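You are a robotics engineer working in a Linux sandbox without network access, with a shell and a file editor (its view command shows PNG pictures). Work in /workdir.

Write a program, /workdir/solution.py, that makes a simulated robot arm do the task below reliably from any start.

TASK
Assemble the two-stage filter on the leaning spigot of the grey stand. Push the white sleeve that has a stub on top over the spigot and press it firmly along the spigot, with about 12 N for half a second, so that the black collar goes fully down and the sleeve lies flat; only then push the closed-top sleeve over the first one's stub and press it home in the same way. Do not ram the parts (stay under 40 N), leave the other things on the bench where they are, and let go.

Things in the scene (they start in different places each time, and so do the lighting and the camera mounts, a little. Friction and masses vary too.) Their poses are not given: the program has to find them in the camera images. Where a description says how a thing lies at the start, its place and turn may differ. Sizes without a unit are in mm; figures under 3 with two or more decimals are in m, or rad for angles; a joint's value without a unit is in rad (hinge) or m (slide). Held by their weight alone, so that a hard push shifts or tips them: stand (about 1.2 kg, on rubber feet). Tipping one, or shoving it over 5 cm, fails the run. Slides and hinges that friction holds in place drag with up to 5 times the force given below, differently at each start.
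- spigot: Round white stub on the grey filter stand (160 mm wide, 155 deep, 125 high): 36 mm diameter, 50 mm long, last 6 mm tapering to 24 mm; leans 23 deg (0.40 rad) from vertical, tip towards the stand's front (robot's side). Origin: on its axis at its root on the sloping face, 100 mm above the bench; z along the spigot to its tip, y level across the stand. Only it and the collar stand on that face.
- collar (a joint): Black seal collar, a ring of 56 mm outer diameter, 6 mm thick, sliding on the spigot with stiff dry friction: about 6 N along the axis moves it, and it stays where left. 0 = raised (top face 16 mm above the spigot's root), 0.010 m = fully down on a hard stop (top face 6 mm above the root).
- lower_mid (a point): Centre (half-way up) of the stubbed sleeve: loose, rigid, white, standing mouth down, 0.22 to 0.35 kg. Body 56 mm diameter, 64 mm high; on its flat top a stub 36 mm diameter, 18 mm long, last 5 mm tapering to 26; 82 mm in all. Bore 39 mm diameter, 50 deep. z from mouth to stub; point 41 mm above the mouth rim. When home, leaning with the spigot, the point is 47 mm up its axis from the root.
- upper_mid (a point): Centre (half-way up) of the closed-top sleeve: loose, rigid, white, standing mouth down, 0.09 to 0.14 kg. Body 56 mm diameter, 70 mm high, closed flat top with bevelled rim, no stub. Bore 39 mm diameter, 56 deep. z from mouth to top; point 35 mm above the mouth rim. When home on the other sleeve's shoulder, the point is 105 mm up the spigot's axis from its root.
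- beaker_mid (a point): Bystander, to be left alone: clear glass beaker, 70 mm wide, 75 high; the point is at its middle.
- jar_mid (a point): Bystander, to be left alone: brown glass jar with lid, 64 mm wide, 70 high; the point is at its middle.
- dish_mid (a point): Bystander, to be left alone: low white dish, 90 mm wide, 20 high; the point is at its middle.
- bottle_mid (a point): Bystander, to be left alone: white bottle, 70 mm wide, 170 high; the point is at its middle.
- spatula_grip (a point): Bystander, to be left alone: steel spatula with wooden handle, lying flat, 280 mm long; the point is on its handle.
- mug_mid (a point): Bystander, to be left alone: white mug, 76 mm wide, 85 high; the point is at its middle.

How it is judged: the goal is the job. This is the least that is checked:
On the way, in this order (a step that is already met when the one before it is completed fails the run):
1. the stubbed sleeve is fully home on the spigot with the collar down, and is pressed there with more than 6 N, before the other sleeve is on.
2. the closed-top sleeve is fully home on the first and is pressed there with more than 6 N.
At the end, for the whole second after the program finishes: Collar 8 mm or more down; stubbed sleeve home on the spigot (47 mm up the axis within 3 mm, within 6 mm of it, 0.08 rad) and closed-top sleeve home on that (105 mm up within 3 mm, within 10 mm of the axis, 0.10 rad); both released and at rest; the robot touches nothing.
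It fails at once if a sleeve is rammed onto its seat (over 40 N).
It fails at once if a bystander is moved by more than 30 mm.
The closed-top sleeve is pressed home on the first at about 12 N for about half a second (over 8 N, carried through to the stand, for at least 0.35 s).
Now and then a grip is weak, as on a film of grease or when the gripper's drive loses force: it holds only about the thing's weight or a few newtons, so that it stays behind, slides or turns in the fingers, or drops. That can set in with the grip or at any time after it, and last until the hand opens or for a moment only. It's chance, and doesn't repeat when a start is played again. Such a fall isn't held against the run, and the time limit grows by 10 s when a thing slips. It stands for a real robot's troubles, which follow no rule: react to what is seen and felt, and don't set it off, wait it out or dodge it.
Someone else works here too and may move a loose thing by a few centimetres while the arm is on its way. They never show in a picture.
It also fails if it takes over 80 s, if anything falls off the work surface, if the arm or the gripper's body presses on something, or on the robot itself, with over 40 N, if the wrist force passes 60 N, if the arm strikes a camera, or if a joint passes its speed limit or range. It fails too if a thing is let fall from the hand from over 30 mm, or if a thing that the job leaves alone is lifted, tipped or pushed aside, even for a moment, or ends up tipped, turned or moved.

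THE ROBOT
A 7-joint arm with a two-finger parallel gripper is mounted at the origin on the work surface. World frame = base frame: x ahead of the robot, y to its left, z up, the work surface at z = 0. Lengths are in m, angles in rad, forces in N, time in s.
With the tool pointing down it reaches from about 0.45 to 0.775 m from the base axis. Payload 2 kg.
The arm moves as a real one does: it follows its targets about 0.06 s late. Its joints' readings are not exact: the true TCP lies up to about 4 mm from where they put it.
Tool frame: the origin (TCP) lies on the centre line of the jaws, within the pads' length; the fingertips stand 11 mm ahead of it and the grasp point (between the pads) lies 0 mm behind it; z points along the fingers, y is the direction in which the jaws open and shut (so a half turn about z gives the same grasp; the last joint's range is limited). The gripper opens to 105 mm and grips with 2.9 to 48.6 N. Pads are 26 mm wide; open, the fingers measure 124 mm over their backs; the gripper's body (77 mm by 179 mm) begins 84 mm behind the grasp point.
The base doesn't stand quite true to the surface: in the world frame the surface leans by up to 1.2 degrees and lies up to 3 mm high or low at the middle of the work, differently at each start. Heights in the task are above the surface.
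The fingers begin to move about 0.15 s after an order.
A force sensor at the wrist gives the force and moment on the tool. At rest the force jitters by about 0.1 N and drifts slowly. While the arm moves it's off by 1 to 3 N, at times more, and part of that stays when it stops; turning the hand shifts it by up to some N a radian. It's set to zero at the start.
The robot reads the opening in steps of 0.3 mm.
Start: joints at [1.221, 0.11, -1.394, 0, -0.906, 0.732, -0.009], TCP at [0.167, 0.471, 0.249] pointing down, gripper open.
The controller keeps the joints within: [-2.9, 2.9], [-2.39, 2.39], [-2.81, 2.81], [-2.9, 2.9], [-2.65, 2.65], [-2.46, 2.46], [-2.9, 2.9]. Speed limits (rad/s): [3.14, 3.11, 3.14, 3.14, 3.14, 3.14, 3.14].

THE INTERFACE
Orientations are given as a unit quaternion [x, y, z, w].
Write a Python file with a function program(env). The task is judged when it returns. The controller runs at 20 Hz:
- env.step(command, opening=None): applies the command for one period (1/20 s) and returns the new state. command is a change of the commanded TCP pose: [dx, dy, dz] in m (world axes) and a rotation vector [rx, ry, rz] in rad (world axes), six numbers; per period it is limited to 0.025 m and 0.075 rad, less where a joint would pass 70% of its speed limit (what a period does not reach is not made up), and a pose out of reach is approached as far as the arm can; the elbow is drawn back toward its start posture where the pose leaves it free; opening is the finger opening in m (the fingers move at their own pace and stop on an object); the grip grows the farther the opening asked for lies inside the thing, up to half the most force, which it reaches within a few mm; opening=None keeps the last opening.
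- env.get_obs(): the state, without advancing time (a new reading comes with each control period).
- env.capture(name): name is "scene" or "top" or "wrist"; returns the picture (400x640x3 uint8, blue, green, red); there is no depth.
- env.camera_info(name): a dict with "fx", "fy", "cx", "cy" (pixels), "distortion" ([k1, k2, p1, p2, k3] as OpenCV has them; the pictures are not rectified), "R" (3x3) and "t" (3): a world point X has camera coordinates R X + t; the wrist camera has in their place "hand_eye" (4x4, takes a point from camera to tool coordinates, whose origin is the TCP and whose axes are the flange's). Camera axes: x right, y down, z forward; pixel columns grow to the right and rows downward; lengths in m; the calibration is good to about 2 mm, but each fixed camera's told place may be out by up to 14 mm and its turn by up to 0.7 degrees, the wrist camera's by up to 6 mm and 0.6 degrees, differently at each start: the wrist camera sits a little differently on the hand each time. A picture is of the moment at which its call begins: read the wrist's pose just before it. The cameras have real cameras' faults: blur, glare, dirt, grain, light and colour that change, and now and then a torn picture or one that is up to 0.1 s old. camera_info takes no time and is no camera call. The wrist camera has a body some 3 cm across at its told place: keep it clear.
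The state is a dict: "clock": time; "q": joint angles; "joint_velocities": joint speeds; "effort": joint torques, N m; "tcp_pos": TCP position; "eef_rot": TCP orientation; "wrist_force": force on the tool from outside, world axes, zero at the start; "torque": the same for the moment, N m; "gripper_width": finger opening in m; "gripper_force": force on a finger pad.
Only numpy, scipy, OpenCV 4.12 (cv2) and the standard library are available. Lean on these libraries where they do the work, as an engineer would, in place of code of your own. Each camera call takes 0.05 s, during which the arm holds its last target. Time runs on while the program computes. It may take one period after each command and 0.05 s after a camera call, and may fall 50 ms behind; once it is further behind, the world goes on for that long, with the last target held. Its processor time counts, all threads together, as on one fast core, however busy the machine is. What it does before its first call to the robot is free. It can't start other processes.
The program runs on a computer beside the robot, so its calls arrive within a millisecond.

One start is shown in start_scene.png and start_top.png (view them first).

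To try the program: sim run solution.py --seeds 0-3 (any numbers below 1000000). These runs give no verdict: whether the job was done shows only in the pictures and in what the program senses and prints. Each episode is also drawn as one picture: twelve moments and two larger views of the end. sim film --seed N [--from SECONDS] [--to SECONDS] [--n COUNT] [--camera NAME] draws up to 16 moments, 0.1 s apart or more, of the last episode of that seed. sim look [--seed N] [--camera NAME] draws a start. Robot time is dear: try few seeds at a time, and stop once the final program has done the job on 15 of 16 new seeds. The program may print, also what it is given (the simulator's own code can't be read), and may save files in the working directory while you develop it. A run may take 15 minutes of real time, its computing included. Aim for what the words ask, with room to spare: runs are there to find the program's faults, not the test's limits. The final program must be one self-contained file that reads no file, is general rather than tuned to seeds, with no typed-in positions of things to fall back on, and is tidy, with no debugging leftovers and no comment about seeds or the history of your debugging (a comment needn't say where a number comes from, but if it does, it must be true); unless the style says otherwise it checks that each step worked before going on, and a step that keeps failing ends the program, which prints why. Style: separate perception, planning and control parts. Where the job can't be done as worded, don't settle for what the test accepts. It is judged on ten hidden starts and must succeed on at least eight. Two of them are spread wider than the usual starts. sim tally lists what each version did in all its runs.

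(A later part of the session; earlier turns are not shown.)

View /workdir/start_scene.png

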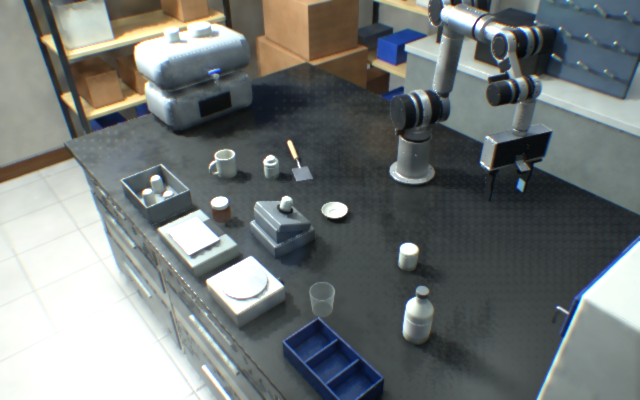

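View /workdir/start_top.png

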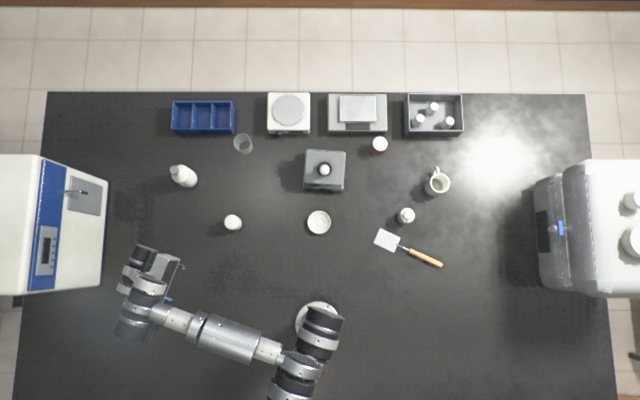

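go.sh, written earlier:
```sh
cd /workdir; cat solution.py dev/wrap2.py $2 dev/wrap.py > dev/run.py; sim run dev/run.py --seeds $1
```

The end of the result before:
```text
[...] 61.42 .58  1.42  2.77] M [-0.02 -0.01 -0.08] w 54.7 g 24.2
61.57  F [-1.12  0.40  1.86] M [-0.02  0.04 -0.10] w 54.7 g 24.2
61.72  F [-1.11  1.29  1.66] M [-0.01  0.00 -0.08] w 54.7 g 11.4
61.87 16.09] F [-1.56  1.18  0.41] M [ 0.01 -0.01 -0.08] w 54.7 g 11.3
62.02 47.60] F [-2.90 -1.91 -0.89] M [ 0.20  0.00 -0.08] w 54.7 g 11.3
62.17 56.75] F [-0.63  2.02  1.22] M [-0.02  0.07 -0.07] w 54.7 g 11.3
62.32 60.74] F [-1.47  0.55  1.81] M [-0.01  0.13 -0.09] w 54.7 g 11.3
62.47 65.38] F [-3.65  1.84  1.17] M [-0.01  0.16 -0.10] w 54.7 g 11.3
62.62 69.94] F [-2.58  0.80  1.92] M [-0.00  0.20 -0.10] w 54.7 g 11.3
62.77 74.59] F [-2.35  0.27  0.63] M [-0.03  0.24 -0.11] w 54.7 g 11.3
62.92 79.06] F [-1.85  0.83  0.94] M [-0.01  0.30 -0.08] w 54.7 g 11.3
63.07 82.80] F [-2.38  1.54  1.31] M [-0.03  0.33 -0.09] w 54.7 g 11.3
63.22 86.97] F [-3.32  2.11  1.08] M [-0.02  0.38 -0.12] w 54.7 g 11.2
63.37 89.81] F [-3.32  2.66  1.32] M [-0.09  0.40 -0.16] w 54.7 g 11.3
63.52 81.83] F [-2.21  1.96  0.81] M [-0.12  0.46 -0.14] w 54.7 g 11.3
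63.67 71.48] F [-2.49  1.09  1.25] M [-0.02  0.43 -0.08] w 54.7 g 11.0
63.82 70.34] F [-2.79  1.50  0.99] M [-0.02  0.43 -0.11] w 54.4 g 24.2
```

```bash
cd /workdir; cat > dev/x1.py <<'E'
def program(env):
    job=Job(env);job.survey();arm=job.arm;w=job.world;sh=CLOSED
    g=plan_upright_grasp(w,sh);yaw=heading(g)
    for h,dy in ((38,0),(47,0),(55,0),(29,0),(38,.2)):
        R=hand_rotation(yaw+dy)
        job.go(pose([*w.sleeves[sh][:2,3],.1],R),OPEN,.1,sh);job.sight_upright(sh,job.look())
        p=apply(w.sleeves[sh],h*MM*UP);arm.move(pose(p,R),speed=.1);arm.grip(SQUEEZE);row=[]
        for t in (.4,-.4,0):
            arm.move(pose(p+.04*UP,arm.target[:3,:3]),pose(p+.04*UP,hand_rotation(yaw+dy,t)));arm.wait(6)
            v=job.look();exp=pose([0,0,h*MM],turn([0,np.pi,0]))
            b=best(v.search(sh,v.tool@pose(rotation=turn([0,a,0]))@exp,np.vstack([grid(.004,.001)+[0,0,y] for y in(-.0015,0,.0015)])@v.tool[:3,[0,2,1]].T) for a in np.arange(-.45,.46,.03))
            H=inverse(v.tool)@b.place;row.append('t%.1f a%.2f mouth %s s%.2f g%.0f'%(t,-H[0,2],(H[:3,3]*1e3).round(1),b.score,env.get_obs()['gripper_force']))
        print(h,dy,round(arm.width*1e3,1),p.round(4),row)
        arm.move(pose(p+.003*UP,R),speed=.1);arm.grip(OPEN)
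E
cat solution.py dev/x1.py dev/wrap.py > dev/run.py; sim run dev/run.py --seeds 18; cat > dev/t5.py <<'E'
from lib import *
D=pickle.load(open(sorted(glob.glob('data/r_*'))[-1],'rb'))
tile([cv2.resize(s[3][160:380,190:390],None,fx=1.6,fy=1.6) for s in D['shots'] if .05<s[2]['gripper_width']<.06],6)
E
python3 dev/t5.py
```

View /workdir/a.png

```text
seed 18: ran (54.93 s, 2.13 s of it while the program computed)
  peaks (forces smoothed over 0.04 s; joint_speed as a share of its limit): {'wrist_N': 3.09, 'joint_speed': 0.64}
  printed:
    data/r_26033585061.pkl
      9.8 s  stand at [ 0.565 -0.031  0.106], turned -0.26 rad
      9.8 s  stubbed sleeve at [0.577 0.207]
      9.8 s  closed-top sleeve at [ 0.361 -0.415]
    38 0 54.7 [ 0.3674 -0.4135  0.039 ] ['t0.4 a-0.12 mouth [-3.5  1.5 36.7] s0.83 g24', 't-0.4 a-0.03 mouth [-2.1  0.  35. ] s0.50 g24', 't0.0 a-0.15 mouth [-3.7  1.5 38.6] s0.74 g24']
    47 0 54.7 [ 0.3673 -0.412   0.0478] ['t0.4 a-0.12 mouth [-5.6  1.5 43.7] s0.76 g25', 't-0.4 a-0.06 mouth [-2.8  0.  46.9] s0.49 g25', 't0.0 a-0.06 mouth [-4.8  0.  43.9] s0.70 g25']
    55 0 55.2 [ 0.3684 -0.4123  0.057 ] ['t0.4 a-0.09 mouth [-4.9  1.5 51.8] s0.74 g24', 't-0.4 a-0.00 mouth [-3.  0. 51.] s0.53 g24', 't0.0 a-0.03 mouth [-4.6  0.  51. ] s0.68 g24']
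    29 0 54.7 [ 0.3718 -0.4114  0.0364] ['t0.4 a-0.03 mouth [-1.9  0.  29. ] s0.73 g24', 't-0.4 a-0.06 mouth [ 0.3  0.  32.9] s0.44 g24', 't0.0 a-0.03 mouth [-1.9 -0.  29. ] s0.70 g24']
    38 0.2 55.9 [ 0.3728 -0.4099  0.0467] ['t0.4 a-0.00 mouth [-2.  0. 35.] s0.84 g24', 't-0.4 a-0.00 mouth [ 2.  0. 41.] s0.53 g24', 't0.0 a0.03 mouth [-1.9 -0.  34. ] s0.84 g24']
seed 18 drawn, picture: /workdir/pics/film_34_18.png
1 run
```

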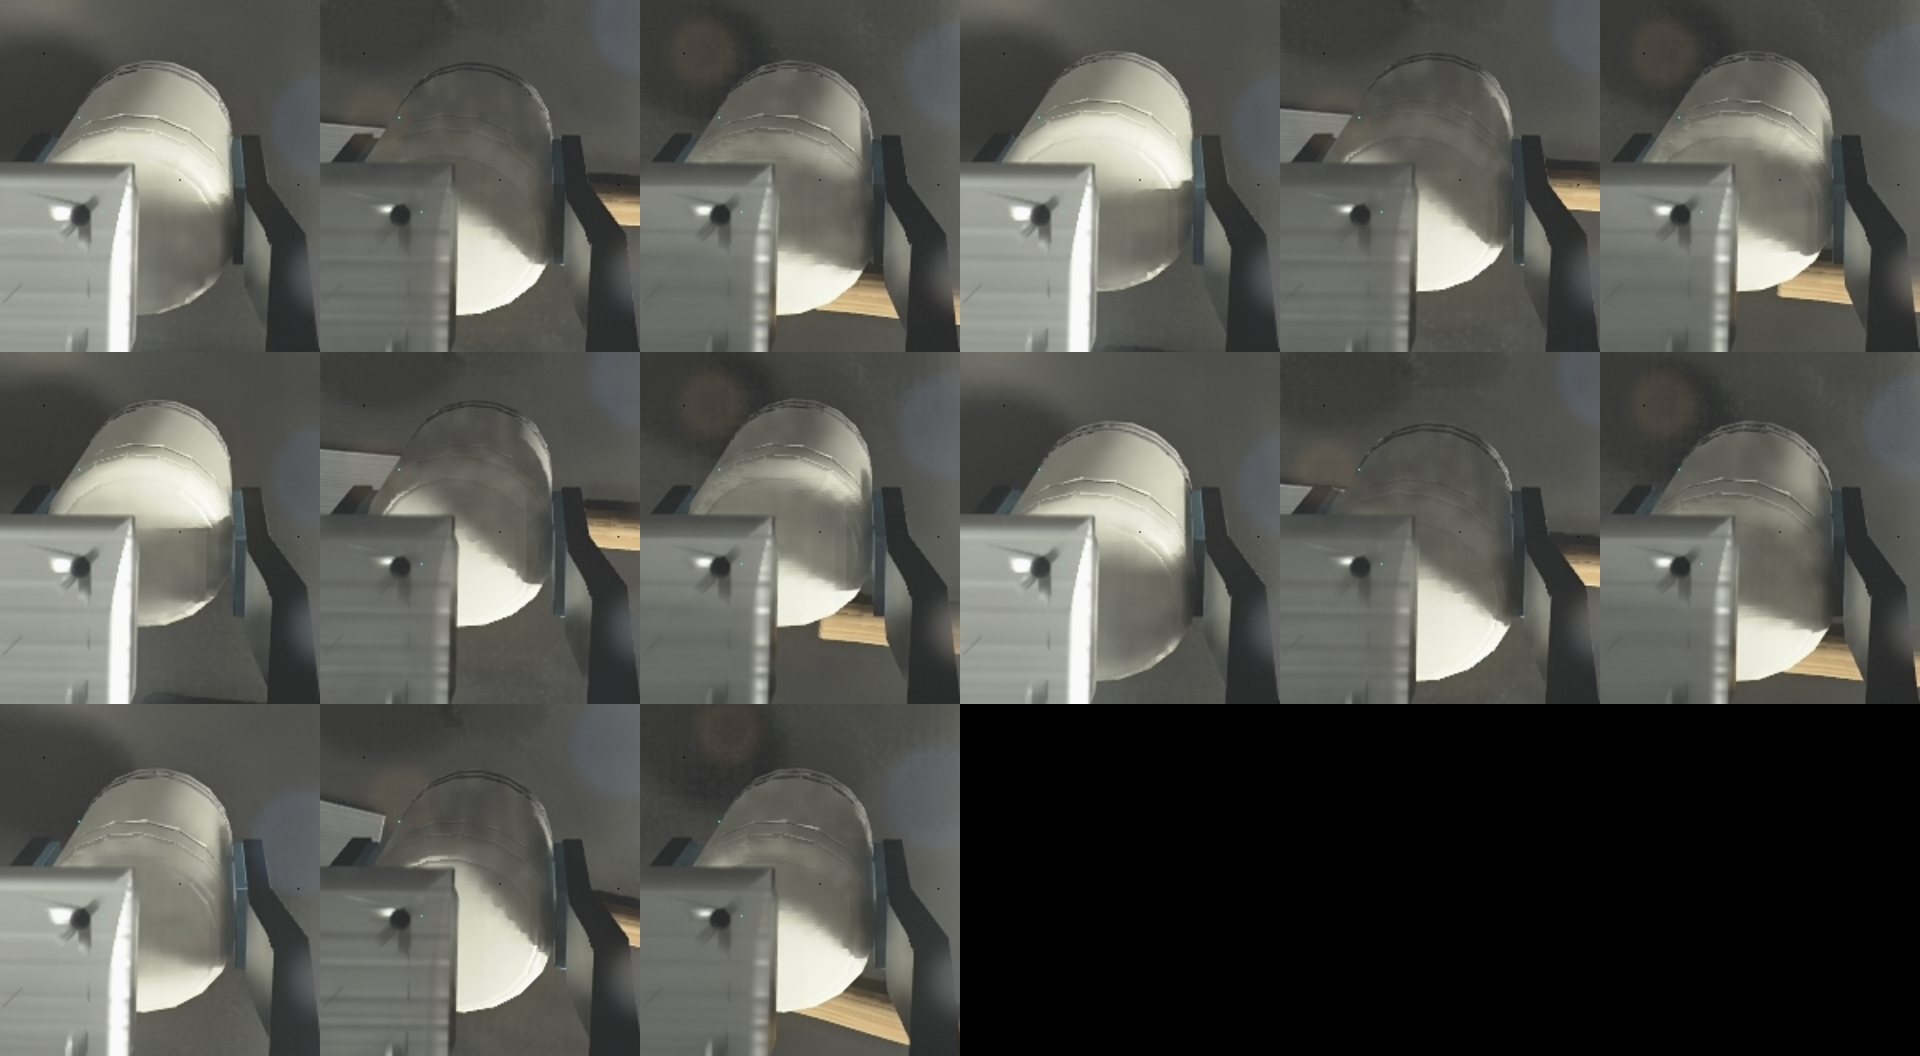

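```bash
cd /workdir; python3 dev/tr.py data/r_25732013909.pkl 77.5 80.4 6 | cut -c1-6,90-150; cat > dev/t9.py <<'E'
from lib import *
G={'s':Shape("stubbed sleeve", [[(20, 1), (28, 1),(28,13), (28, 64)], [(18, 64), (18, 77), (13, 82)]],[1, 0], {(20, 1): 0,(28,13):1, (28, 64): 0}, rim=(28, 64)),
'c':Shape("closed-top sleeve", [[(20, 1), (28, 1),(28,13), (28, 65), (23, 70)]], [1], {(20, 1): 0,(28,13):1}, rim=(27, 66))}
P={'s':STUBBED,'c':CLOSED}
fs=sorted(glob.glob('data/r_2[45]*'));done=[]
for f in fs:
    D,cam,sh,st=load(f)
    if any(gap(st[:3,3],d)<.002 for d in done) and '257320' not in f: continue
    done.append(st[:3,3]);n=st[:3,:3]@turn([0,LEAN,0])@UP;p0=st[:3,3]-.1*n
    tp=[o['clock'] for _,_,o in D['steps'] if o['gripper_width']<.003 and o['gripper_force']>4];tp=tp[0] if tp else 999
    got=set()
    for i,s in enumerate(sh[:-1]):
        o=s[2];k='s' if o['clock']<tp else 'c'
        if k in got or not(o['gripper_width']>.07 and o['tcp_pos'][2]<.125 and .05<sh[i+1][2]['gripper_width']<.06): continue
        got.add(k);g=sh[i+1][2]['tcp_pos'];zb=p0[2]-(g[:2]-p0[:2])@n[:2]/n[2];row='%s %s bench %4.1f used %4.1f'%(f[7:13],k,zb*1e3,g[2]*1e3-57.5)
        for M in (P,G):
          for j in (i-1,i):
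            v=mk(cam,sh[j]);b=best(v.search(M[k],pose([*g[:2],z*MM]),grid(.008,.001)) for z in range(-12,19,3));r=fit(M[k],b.place,[v],UPRIGHT_SPREAD,(3,2))
            row+=' | %s %.2f'%(((r.place[:3,3]-[*g[:2],0])*1e3).round(1),r.score)
        print(row)
E
export OMP_NUM_THREADS=1 OPENBLAS_NUM_THREADS=1; python3 dev/t9.py
```

```text
77.52 2 -0.08] w 54.7 g 3.2
77.92 2  0.02 -0.08] w 54.7 g 3.2
78.22  [ 0.05  0.01 -0.08] w 54.7 g 3.2
78.52  [-0.02  0.08 -0.08] w 54.7 g 3.2
78.82  [-0.02  0.16 -0.08] w 54.7 g 3.2
79.12  [-0.03  0.26 -0.12] w 54.7 g 3.2
79.42  [-0.01  0.32 -0.10] w 54.7 g 24.3
79.72  [-0.11  0.38 -0.16] w 54.7 g 24.3
80.02  [ 0.01  0.48 -0.10] w 54.7 g 24.3
80.32  [-0.01  0.45 -0.11] w 54.7 g 24.3
241974 s bench  5.0 used  6.6 | [ 0.3 -0.9  9.5] 0.84 | [ 0.2 -0.1  9. ] 0.78 | [ 0.2 -0.9  9.1] 0.86 | [0.3 0.1 9.5] 0.80
241974 c bench -3.4 used -0.9 | [-0.2 -0.4 -2.4] 0.98 | [0.2 0.3 0.6] 0.83 | [-0.2 -0.3 -2.4] 0.97 | [0.6 0.2 1.3] 0.82
241974 s bench  5.8 used  6.6 | [-0.9  0.4  7.8] 0.80 | [-0.3  0.1  7.4] 0.80 | [-0.7  0.3  8.2] 0.81 | [-0.1  0.2  7.7] 0.79
241974 c bench -7.2 used  6.8 | [-1.9 -1.3  4. ] 0.98 | [-0.2 -0.7  7.8] 0.95 | [-1.8 -1.4  4.1] 0.98 | [ 0.1 -0.6  9.1] 0.94
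241974 s bench -8.3 used -6.3 | [-0.1 -0.5 -5.4] 0.83 | [-0.6  0.1 -6.3] 0.86 | [ 0.  -0.6 -5.3] 0.83 | [-0.5  0.  -6.1] 0.86
241974 c bench -1.2 used  1.5 | [-0.9 -2.2  1.1] 0.98 | [-0.5 -0.6  2.3] 0.94 | [-0.8 -2.2  1.2] 0.98 | [-0.5 -0.5  2.5] 0.92
241974 s bench  2.6 used  3.4 | [-0.8 -0.4  6. ] 0.82 | [-0.4  0.2  3.8] 0.83 | [-0.8 -0.5  6.2] 0.84 | [-0.5  0.1  3.8] 0.85
241974 c bench  0.9 used  1.5 | [-0.7 -1.   0.4] 0.99 | [-0.6 -0.6  1.9] 0.89 | [-0.9 -1.  -0.1] 0.99 | [-1.3 -0.6 -0. ] 0.88
244347 s bench -2.8 used -1.3 | [-0.7 -0.2 -3. ] 0.83 | [-0.2  0.  -0.7] 0.81 | [-0.7 -0.3 -3. ] 0.85 | [-0.2  0.2 -0.6] 0.83
244347 c bench  7.0 used  7.9 | [-0.6 -2.2  6.6] 0.99 | [-0.1 -0.9  9. ] 0.97 | [-0.4 -2.2  8.2] 0.99 | [-0.1 -0.8  8.9] 0.97
244347 s bench  0.2 used  6.7 | [ 2.5 -1.3 12.6] 0.77 | [ 2.1 -0.8 13.5] 0.61 | [ 2.5 -1.3 12.6] 0.80 | [ 2.2 -0.8 13.4] 0.66
244347 c bench  7.7 used  9.1 | [ 0.6  0.4 11.4] 0.98 | [ 0.1  0.2 11.3] 0.94 | [ 0.5  0.5 11.3] 0.98 | [ 0.1  0.2 11.3] 0.93
244367 s bench -1.7 used  3.9 | [-1.  -0.6  2.1] 0.82 | [-0.2 -1.2  3.4] 0.83 | [-0.9 -0.8  1.4] 0.84 | [-0.4 -0.9  4.1] 0.82
244367 c bench  6.0 used  4.6 | [-0.2  0.3  2. ] 0.96 | [0.1 0.1 7. ] 0.80 | [-0.6  0.3  0.2] 0.96 | [0.  0.1 6.6] 0.77
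244370 s bench -0.8 used  3.4 | [-1.3 -2.   5.6] 0.79 | [-2.   1.  -1.3] 0.73 | [-1.4 -2.   5.5] 0.81 | [-1.  -0.1  1.6] 0.74
244370 c bench -4.2 used  4.3 | [-0.  -0.6  2.8] 0.99 | [-0.2  0.4  4.7] 0.94 | [ 0.  -0.6  2.8] 0.99 | [-0.   0.5  5.3] 0.90
244961 s bench -0.7 used  2.4 | [-0.3 -0.2  2.9] 0.82 | [-1.1 -0.3  1.8] 0.79 | [-0.6 -0.3  2.1] 0.84 | [-1.2 -0.3  1.7] 0.79
244961 c bench  2.0 used  1.1 | [-0.5 -1.7  0.4] 0.99 | [-0.6 -0.5  1.5] 0.97 | [-0.6 -1.8  0.4] 0.99 | [-0.6 -0.5  1.4] 0.95
245042 s bench -6.7 used -2.6 | [-0.8 -1.6 -2.9] 0.83 | [-0.3 -0.6 -2.1] 0.88 | [-0.8 -1.7 -2.9] 0.84 | [-0.3 -0.6 -2.1] 0.86
245042 c bench -1.9 used -0.3 | [-0.7 -0.3 -1.6] 0.98 | [-0.4  0.2  0.3] 0.78 | [-0.6 -0.3 -1.5] 0.98 | [-0.6 -0.  -0.2] 0.76
249263 s bench  0.6 used  3.8 | [-1.8 -0.6  2.2] 0.83 | [-0.3 -0.1  4.8] 0.72 | [-1.5 -0.4  2.7] 0.83 | [-0.3 -0.2  4.8] 0.73
249263 c bench  2.9 used  4.2 | [ 1.1 -1.6  6.8] 0.98 | [ 1.  -0.4  8. ] 0.92 | [ 1.  -1.6  6.4] 0.98 | [ 1.2 -0.5  8.4] 0.92
249263 s bench  6.9 used 11.3 | [-1.1  0.2 11. ] 0.88 | [-0.2 -0.3 13.1] 0.85 | [-1.1  0.1 12.4] 0.88 | [-0.2 -0.3 13.2] 0.84
249263 c bench -1.1 used  4.3 | [-0.5 -1.   4.8] 0.98 | [ 0.8 -0.9  7.2] 0.92 | [-0.3 -1.1  5.8] 0.98 | [ 0.8 -1.   7.1] 0.93
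250841 s bench  1.0 used  4.3 | [-0.7 -0.5  3.2] 0.82 | [-0.3 -0.3  5. ] 0.78 | [-1.1 -0.4  2.4] 0.83 | [-0.2 -0.3  5.2] 0.80
250841 c bench  1.5 used  6.0 | [-0.6  0.4  5.2] 0.98 | [ 0.  -0.1  7.6] 0.89 | [-0.5  0.3  6. ] 0.97 | [ 0.4 -0.1  8.3] 0.87
253626 s bench  5.9 used  8.8 | [-0.2 -0.5  9.1] 0.76 | [-0.  -0.3 10.3] 0.75 | [-0.2 -0.5  9.1] 0.76 | [-0.1 -0.3 10.2] 0.74
253626 c bench  3.8 used  3.9 | [-0.4 -1.1  2.3] 0.98 | [-0.3 -0.3  5. ] 0.80 | [-0.4 -1.   2.4] 0.98 | [-0.3 -0.4  4.8] 0.84
253627 s bench  4.7 used  7.5 | [-1.1 -1.1  6.4] 0.83 | [-0.2 -0.5  8.2] 0.76 | [-1.4 -0.9  5.3] 0.84 | [-0.2 -0.4  8.2] 0.77
253627 c bench -3.1 used -2.3 | [-1.4 -0.9 -4.9] 0.99 | [-0.4 -0.  -1.8] 0.93 | [-1.5 -0.7 -5.4] 0.99 | [ 0.  -0.5 -0.5] 0.90
254780 s bench  3.1 used 12.7 | [-0.5 -0.6 14.6] 0.81 | [-0.2  0.3 14.6] 0.85 | [-0.5 -0.6 14.6] 0.81 | [-0.1  0.3 14.8] 0.83
254780 s bench  3.4 used  5.0 | [-0.9 -1.9  5.2] 0.85 | [-0.2 -0.6  5.8] 0.88 | [-0.9 -1.9  5.2] 0.87 | [-0.4 -0.5  5.4] 0.89
254780 c bench -1.2 used -4.1 | [-2.3 -0.3 -6.5] 0.99 | [-0.6 -0.1 -3.9] 0.96 | [-2.4 -0.4 -5.4] 0.98 | [-0.7 -0.4 -3.5] 0.94
257320 s bench  3.0 used 13.0 | [-0.6 -0.7 14.7] 0.80 | [-0.1  0.1 15. ] 0.86 | [-0.6 -0.7 14.7] 0.80 | [-0.1  0.1 15. ] 0.85
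257320 c bench  8.1 used -1.9 | [ 0.5 -0.9 -4.4] 0.98 | [ 4.  -0.8  8.3] 0.90 | [ 0.4 -0.9 -4.5] 0.98 | [ 4.1 -0.9  8.4] 0.83
```

```bash
cd /workdir; PYTHONPATH=dev python3 - <<'E'
from ed import *
between("        known = pose(self.world.sleeves.pop(sleeve)[:3, 3])","        if found.score < 0.45:\n            raise Setback(\"it is not where it was",'''        known = pose(self.world.sleeves.pop(sleeve)[:3, 3])
        found = locate_upright(sleeve, view, known)
        if found.score < 0.65:
            moved = view.search(sleeve, known, grid(70 * MM, 2 * MM)).place
            found = best([found, locate_upright(sleeve, view, moved)])
''')
rep('''def find_lying(''','''def locate_upright(shape, view, near):
    """A standing thing's exact pose in a close view; the bench's height is known only roughly."""
    rough = best(view.search(shape, at_height(near, height), grid(9 * MM, 1 * MM))
                 for height in np.arange(-12, 19, 3) * MM)
    return fit(shape, rough.place, [view], UPRIGHT_SPREAD, (3, 2))


def find_lying(''')
rep('''

LYING_SPREAD = [5 * MM, 5 * MM, 2 * MM, 0.01, 0.01, 0.15]
UPRIGHT_SPREAD = [4 * MM, 4 * MM, 2.5 * MM, 0.003, 0.003, 0.001]
''','')
rep("SEARCH_AREA = ","LYING_SPREAD = [5 * MM, 5 * MM, 2 * MM, 0.01, 0.01, 0.15]\nUPRIGHT_SPREAD = [4 * MM, 4 * MM, 2.5 * MM, 0.003, 0.003, 0.001]\nSEARCH_AREA = ")
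rep("hover = at_height(grasp, sleeve.height + FINGERTIP + 18 * MM)","hover = shifted(grasp, (sleeve.height - GRASP_HEIGHT + FINGERTIP + 22 * MM) * UP)")
rep('''        self.width, self.clock = state["gripper_width"], state["clock"]
''','''        self.width, self.grip_force = state["gripper_width"], state["gripper_force"]
        self.clock = state["clock"]
''')
rep('''    def step(self, target=None''','''    @property
    def grips_firmly(self):
        return self.has_sleeve and self.grip_force > FIRM_GRIP

    def step(self, target=None''')
rep("PRESS_PERIODS = 12\n","FIRM_GRIP = 17.0    # a sound grip reads about 24 N\nPRESS_PERIODS = 12\n")
rep('''        arm.grip(SQUEEZE)
        if not arm.has_sleeve:
            arm.grip(OPEN)
            arm.move(start, speed=0.2)
            raise Setback("the fingers did not close on it")
''','''        for _ in range(2):
            arm.grip(SQUEEZE)
            arm.wait(1)
            if arm.grips_firmly:
                break
            self.say(f"{sleeve.name}: no firm grip ({arm.grip_force:.0f} N at {arm.width / MM:.0f} mm)")
            arm.grip(OPEN)
        else:
            arm.move(start, speed=0.2)
            raise Setback("the fingers did not get hold of it")
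''')
rep('''        if held is None:
            arm.move(grasp''','''        if held is None or not arm.grips_firmly:
            arm.move(grasp''')
rep('"it slipped as it was lifted"','"the grip failed as it was lifted"')
between('''        """Press with PRESS_FORCE for''',"        return False\n\n\n# ====",'''        """Press with about PRESS_FORCE for PRESS_PERIODS; False if that could not be held.

        Friction in the joints makes the force drop by several newtons at once when the arm
        backs off, so it does that only for a force that is clearly too high.
        """
        held = 0
        for _ in range(120):
            error = PRESS_FORCE - self.force @ axis
            held = held + 1 if -4.5 < error < 2.0 else 0
            if held > PRESS_PERIODS:
                return True
            speed = np.clip(error * 1.2 * MM, -8 * MM, 5 * MM) if error > 0.8 or error < -4.2 else 0.0
            self.creep(axis, speed, slack=4.0)
''')
rep("(1.0 if travel < 6 * MM else 0.5)","(1.0 if travel < 6 * MM else 0.4)")
rep("        arm.feel(UP, lambda: arm.tool[2, 3] - goal[2, 3], -10 * MM","        arm.feel(UP, lambda: arm.tool[2, 3] - goal[2, 3], -12 * MM")
rep("shifted(goal, (12 * MM + slide) * UP)","shifted(goal, (18 * MM + slide) * UP)")
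rep("slide=28 * MM","slide=24 * MM");rep("grasp[:3, 3], slide=4 * MM)","grasp[:3, 3])")
rep("        self.world.sleeves[sleeve] = goal @ held\n","        self.world.sleeves[sleeve] = goal @ held\n")
save()
E
cat > dev/t10.py <<'E'
from lib import *
G={'s':Shape("stubbed sleeve", [[(20, 1), (28, 1),(28,13), (28, 64)], [(18, 64), (18, 77), (13, 82)]],[1, 0], {(20, 1): 0,(28,13):1, (28, 64): 0}, rim=(28, 64)),
'c':Shape("closed-top sleeve", [[(20, 1), (28, 1),(28,13), (28, 65), (23, 70)]], [1], {(20, 1): 0,(28,13):1}, rim=(27, 66))}
P={'s':STUBBED,'c':CLOSED};R=[]
for f in sorted(glob.glob('data/r_2[45]*')):
    D,cam,sh,st=load(f)
    tp=[o['clock'] for _,_,o in D['steps'] if o['gripper_width']<.003 and o['gripper_force']>4];tp=tp[0] if tp else 999
    for a,b in zip(sh,sh[1:]):
        if not(all(.05<s[2]['gripper_width']<.06 for s in (a,b)) and a[2]['tcp_pos'][2]<.1<b[2]['tcp_pos'][2]): continue
        k='s' if a[2]['clock']<tp else 'c';row=[]
        for M in (P,G):
            e=pose([0,0,.0377],turn([0,np.pi,0]));pos=[]
            for s in (a,b):
                v=mk(cam,s);p=fit(M[k],v.tool@e,[v],[.0025]*3+[.015]*3).place
                row.append(v.ends_score(M[k],p,grid(.0005,.0005)@v.tool[:3,[0,2,1]].T));e=pose(apply(inverse(v.tool),p[:3,3]),e[:3,:3]);pos.append(e[:3,3]*1e3)
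            row.append(pos[1][0]-pos[0][0])
        R.append(row)
        if min(row[0],row[1],row[3],row[4])<.45 or abs(row[2])>1: print(f[7:13],k,round(a[2]['clock']),np.round(row,2))
R=np.array(R);print(len(R),R.mean(0),R.std(0))
E
export OMP_NUM_THREADS=1 OPENBLAS_NUM_THREADS=1; python3 dev/t10.py;  sh dev/go.sh 18-23
```

```text
244347 c 35 [ 0.76  0.43 -0.11  0.77  0.34  0.15]
247034 c 59 [ 0.85  0.67 -0.38  0.69  0.42 -0.34]
247034 c 76 [ 0.88  0.69 -0.55  0.69  0.41 -0.4 ]
247034 c 92 [ 0.84  0.67 -0.3   0.69  0.4  -0.27]
249263 c 53 [ 0.34  0.54  1.22  0.34  0.75 -2.35]
250841 s 16 [ 0.74  0.19 -0.45  0.66  0.25  0.4 ]
256233 c 64 [ 0.39  0.25 -0.07  0.85  0.73  0.26]
257320 c 61 [ 0.38 -0.04  1.8   0.26  0.07  1.33]
257320 c 78 [0.19 0.08 1.77 0.18 0.1  1.66]
257320 c 94 [ 0.25  0.42  0.82  0.36  0.62 -2.73]
51 [0.75  0.638 0.054 0.729 0.653 0.162] [0.177 0.179 0.52  0.164 0.172 0.662]
seed 18: ran (46.55 s, 2.45 s of it while the program computed)
  peaks (forces smoothed over 0.04 s; joint_speed as a share of its limit): {'wrist_N': 13.88, 'joint_speed': 0.64}; upsets: ['lower_stage was moved 35 mm at 12.3 s']
  printed:
    data/r_26417028215.pkl
            fit stand 0.87 [564.9 -31.  106.3] d [  2.5  -0.2   6.3 -16.4 -22.   35.7] [-4.7  0.4 -3.5]
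      9.7 s  stand at [ 0.565 -0.031  0.106], turned -0.26 rad
          relief 0.103
          relief 0.019
      9.7 s  stubbed sleeve at [0.577 0.207]
      9.7 s  closed-top sleeve at [ 0.361 -0.415]
            fit stubbed sleeve 0.10 [587.2 215.7 -11.7] d [ 1.7  0.7  0.3 -0.1 -0.1  0. ] 
          ends 0.69
          ends 0.72
     22.2 s  stubbed sleeve slid on to 22.7 mm
     29.9 s  stubbed sleeve pressed home: 9.5 mm of travel, 14 N at the stop, held at 13.5 N, -0.5 mm from the expected height
          ends 0.93
            fit closed-top sleeve 0.51 [480.2  -5.3 191. ] d [-0.3 -0.1 -0.6  0.7 -2.2  0.6] 
          ends 0.73
     40.0 s  closed-top sleeve slid on to 77.0 mm
     45.2 s  closed-top sleeve pressed home: 0.1 mm of travel, 12 N at the stop, held at 11.9 N, +0.2 mm from the expected height
     45.2 s  both sleeves are home and released
seed 19: ran (44.49 s, 2.09 s of it while the program computed)
  peaks (forces smoothed over 0.04 s; joint_speed as a share of its limit): {'wrist_N': 12.83, 'joint_speed': 0.65}
  printed:
    data/r_26419460666.pkl
            fit stand 0.77 [499.9 139.3 102.3] d [ -1.5  -2.5   2.3   9.1 -27.5  26.8] [-1.1 -1.5  1. ]
      9.9 s  stand at [0.5   0.139 0.102], turned -0.27 rad
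          relief 0.139
          relief 0.015
      9.9 s  stubbed sleeve at [0.347 0.287]
      9.9 s  closed-top sleeve at [ 0.513 -0.243]
          ends 0.82
          ends 0.68
     22.2 s  stubbed sleeve slid on to 14.2 mm
     28.3 s  stubbed sleeve pressed home: 7.6 mm of travel, 13 N at the stop, held at 12.8 N, +3.6 mm from the expected height
          ends 0.87
          ends 0.85
     38.9 s  closed-top sleeve slid on to 72.2 mm
     43.2 s  closed-top sleeve pressed home: 0.0 mm of travel, 12 N at the stop, held at 10.8 N, +3.1 mm from the expected height
     43.2 s  both sleeves are home and released
seed 20: ran (45.82 s, 2.47 s of it while the program computed)
  peaks (forces smoothed over 0.04 s; joint_speed as a share of its limit): {'wrist_N': 14.01, 'joint_speed': 0.55}; upsets: ['lower_stage was moved 26 mm at 6.5 s']
  printed:
    data/r_26419711048.pkl
            fit stand 0.83 [550.7  13.6 104.4] d [ -1.3   0.1   4.4  -5.9 -17.1  11.7] [ 0.1 -0.4 -0.8]
      9.8 s  stand at [0.551 0.014 0.104], turned 0.01 rad
          relief 0.125
          relief 0.015
      9.8 s  stubbed sleeve at [0.587 0.179]
      9.8 s  closed-top sleeve at [ 0.448 -0.386]
            fit stubbed sleeve 0.21 [576.5 187.7  18.4] d [-1.5  0.2  0.4  0.2 -0.1 -0. ] 
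          ends 0.75
          ends 0.77
     22.6 s  stubbed sleeve slid on to 18.2 mm
     29.8 s  stubbed sleeve pressed home: 9.6 mm of travel, 14 N at the stop, held at 14.1 N, +0.5 mm from the expected height
          ends 0.81
            fit closed-top sleeve 0.42 [464.5  14.5 192.7] d [ 0.   0.   0.3  1.2 -5.   0.6] 
          ends 0.60
     39.7 s  closed-top sleeve slid on to 72.6 mm
     44.5 s  closed-top sleeve pressed home: 0.0 mm of travel, 12 N at the stop, held at 11.9 N, +0.2 mm from the expected height
     44.5 s  both sleeves are home and released
seed 21: ran (46.48 s, 2.18 s of it while the program computed)
  peaks (forces smoothed over 0.04 s; joint_speed as a share of its limit): {'wrist_N': 14.45, 'joint_speed': 0.63}
  printed:
    data/r_26419735355.pkl
            fit stand 0.87 [ 520.2 -100.3  104.6] d [ -3.1   1.3   4.6 -24.9  11.7  44.5] [ 0.9 -1.3 -5.4]
      9.7 s  stand at [ 0.52  -0.1    0.105], turned -0.26 rad
          relief 0.121
          relief 0.024
      9.7 s  stubbed sleeve at [0.47  0.387]
      9.7 s  closed-top sleeve at [ 0.557 -0.372]
          ends 0.81
          ends 0.43
     22.7 s  stubbed sleeve slid on to 21.0 mm
     30.1 s  stubbed sleeve pressed home: 9.2 mm of travel, 14 N at the stop, held at 13.7 N, -0.0 mm from the expected height
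          ends 0.97
          ends 0.74
     40.1 s  closed-top sleeve slid on to 76.2 mm
     45.2 s  closed-top sleeve pressed home: 0.1 mm of travel, 12 N at the stop, held at 11.8 N, +1.0 mm from the expected height
     45.2 s  both sleeves are home and released
seed 22: ran (44.96 s, 2.21 s of it while the program computed)
  peaks (forces smoothed over 0.04 s; joint_speed as a share of its limit): {'wrist_N': 13.84, 'joint_speed': 0.53}
  printed:
    data/r_26482262092.pkl
            fit stand 0.76 [481.5  13.5  98.3] d [ 1.1  1.2 -1.7 -5.   0.7 33. ] [-1.3  0.  -0.2]
      9.5 s  stand at [0.481 0.013 0.098], turned 0.13 rad
          relief 0.025
          relief 0.185
      9.5 s  closed-top sleeve at [0.489 0.344]
      9.5 s  stubbed sleeve at [ 0.531 -0.255]
          ends 0.75
          ends 0.90
     22.6 s  stubbed sleeve slid on to 13.5 mm
     28.6 s  stubbed sleeve pressed home: 7.2 mm of travel, 14 N at the stop, held at 13.5 N, +4.1 mm from the expected height
          ends 0.65
          ends 0.95
     39.5 s  closed-top sleeve slid on to 68.6 mm
     43.7 s  closed-top sleeve pressed home: 0.0 mm of travel, 12 N at the stop, held at 12.9 N, +2.8 mm from the expected height
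     43.7 s  both sleeves are home and released
seed 23: ran (46.28 s, 2.38 s of it while the program computed)
  peaks (forces smoothed over 0.04 s; joint_speed as a share of its limit): {'wrist_N': 13.92, 'joint_speed': 0.65}; upsets: ['lower_stage was moved 27 mm at 12.0 s']
  printed:
    data/r_26482544413.pkl
            fit stand 0.92 [533.1  12.  104.5] d [  1.8   0.9   4.5  -9.2 -12.3 -43.6] [-1.1  1.3  2.9]
      9.7 s  stand at [0.533 0.012 0.104], turned -0.24 rad
          relief 0.000
          relief 0.097
      9.7 s  closed-top sleeve at [0.472 0.415]
      9.7 s  stubbed sleeve at [ 0.556 -0.203]
            fit stubbed sleeve 0.07 [ 566.  -198.     8.7] d [ 0.7 -0.5 -0.3  0.   0.   0. ] 
          ends 0.93
          ends 0.65
     23.4 s  stubbed sleeve slid on to 18.2 mm
     30.0 s  stubbed sleeve pressed home: 8.4 mm of travel, 14 N at the stop, held at 13.7 N, +2.5 mm from the expected height
          ends 0.91
          ends 0.97
     40.3 s  closed-top sleeve slid on to 71.2 mm
     45.0 s  closed-top sleeve pressed home: 0.1 mm of travel, 12 N at the stop, held at 12.0 N, +1.4 mm from the expected height
     45.0 s  both sleeves are home and released
seed 18 drawn, picture: /workdir/pics/film_40_18.png
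seed 19 drawn, picture: /workdir/pics/film_40_19.png
seed 20 drawn, picture: /workdir/pics/film_40_20.png
seed 21 drawn, picture: /workdir/pics/film_40_21.png
seed 22 drawn, picture: /workdir/pics/film_40_22.png
seed 23 drawn, picture: /workdir/pics/film_40_23.png
6 run
```

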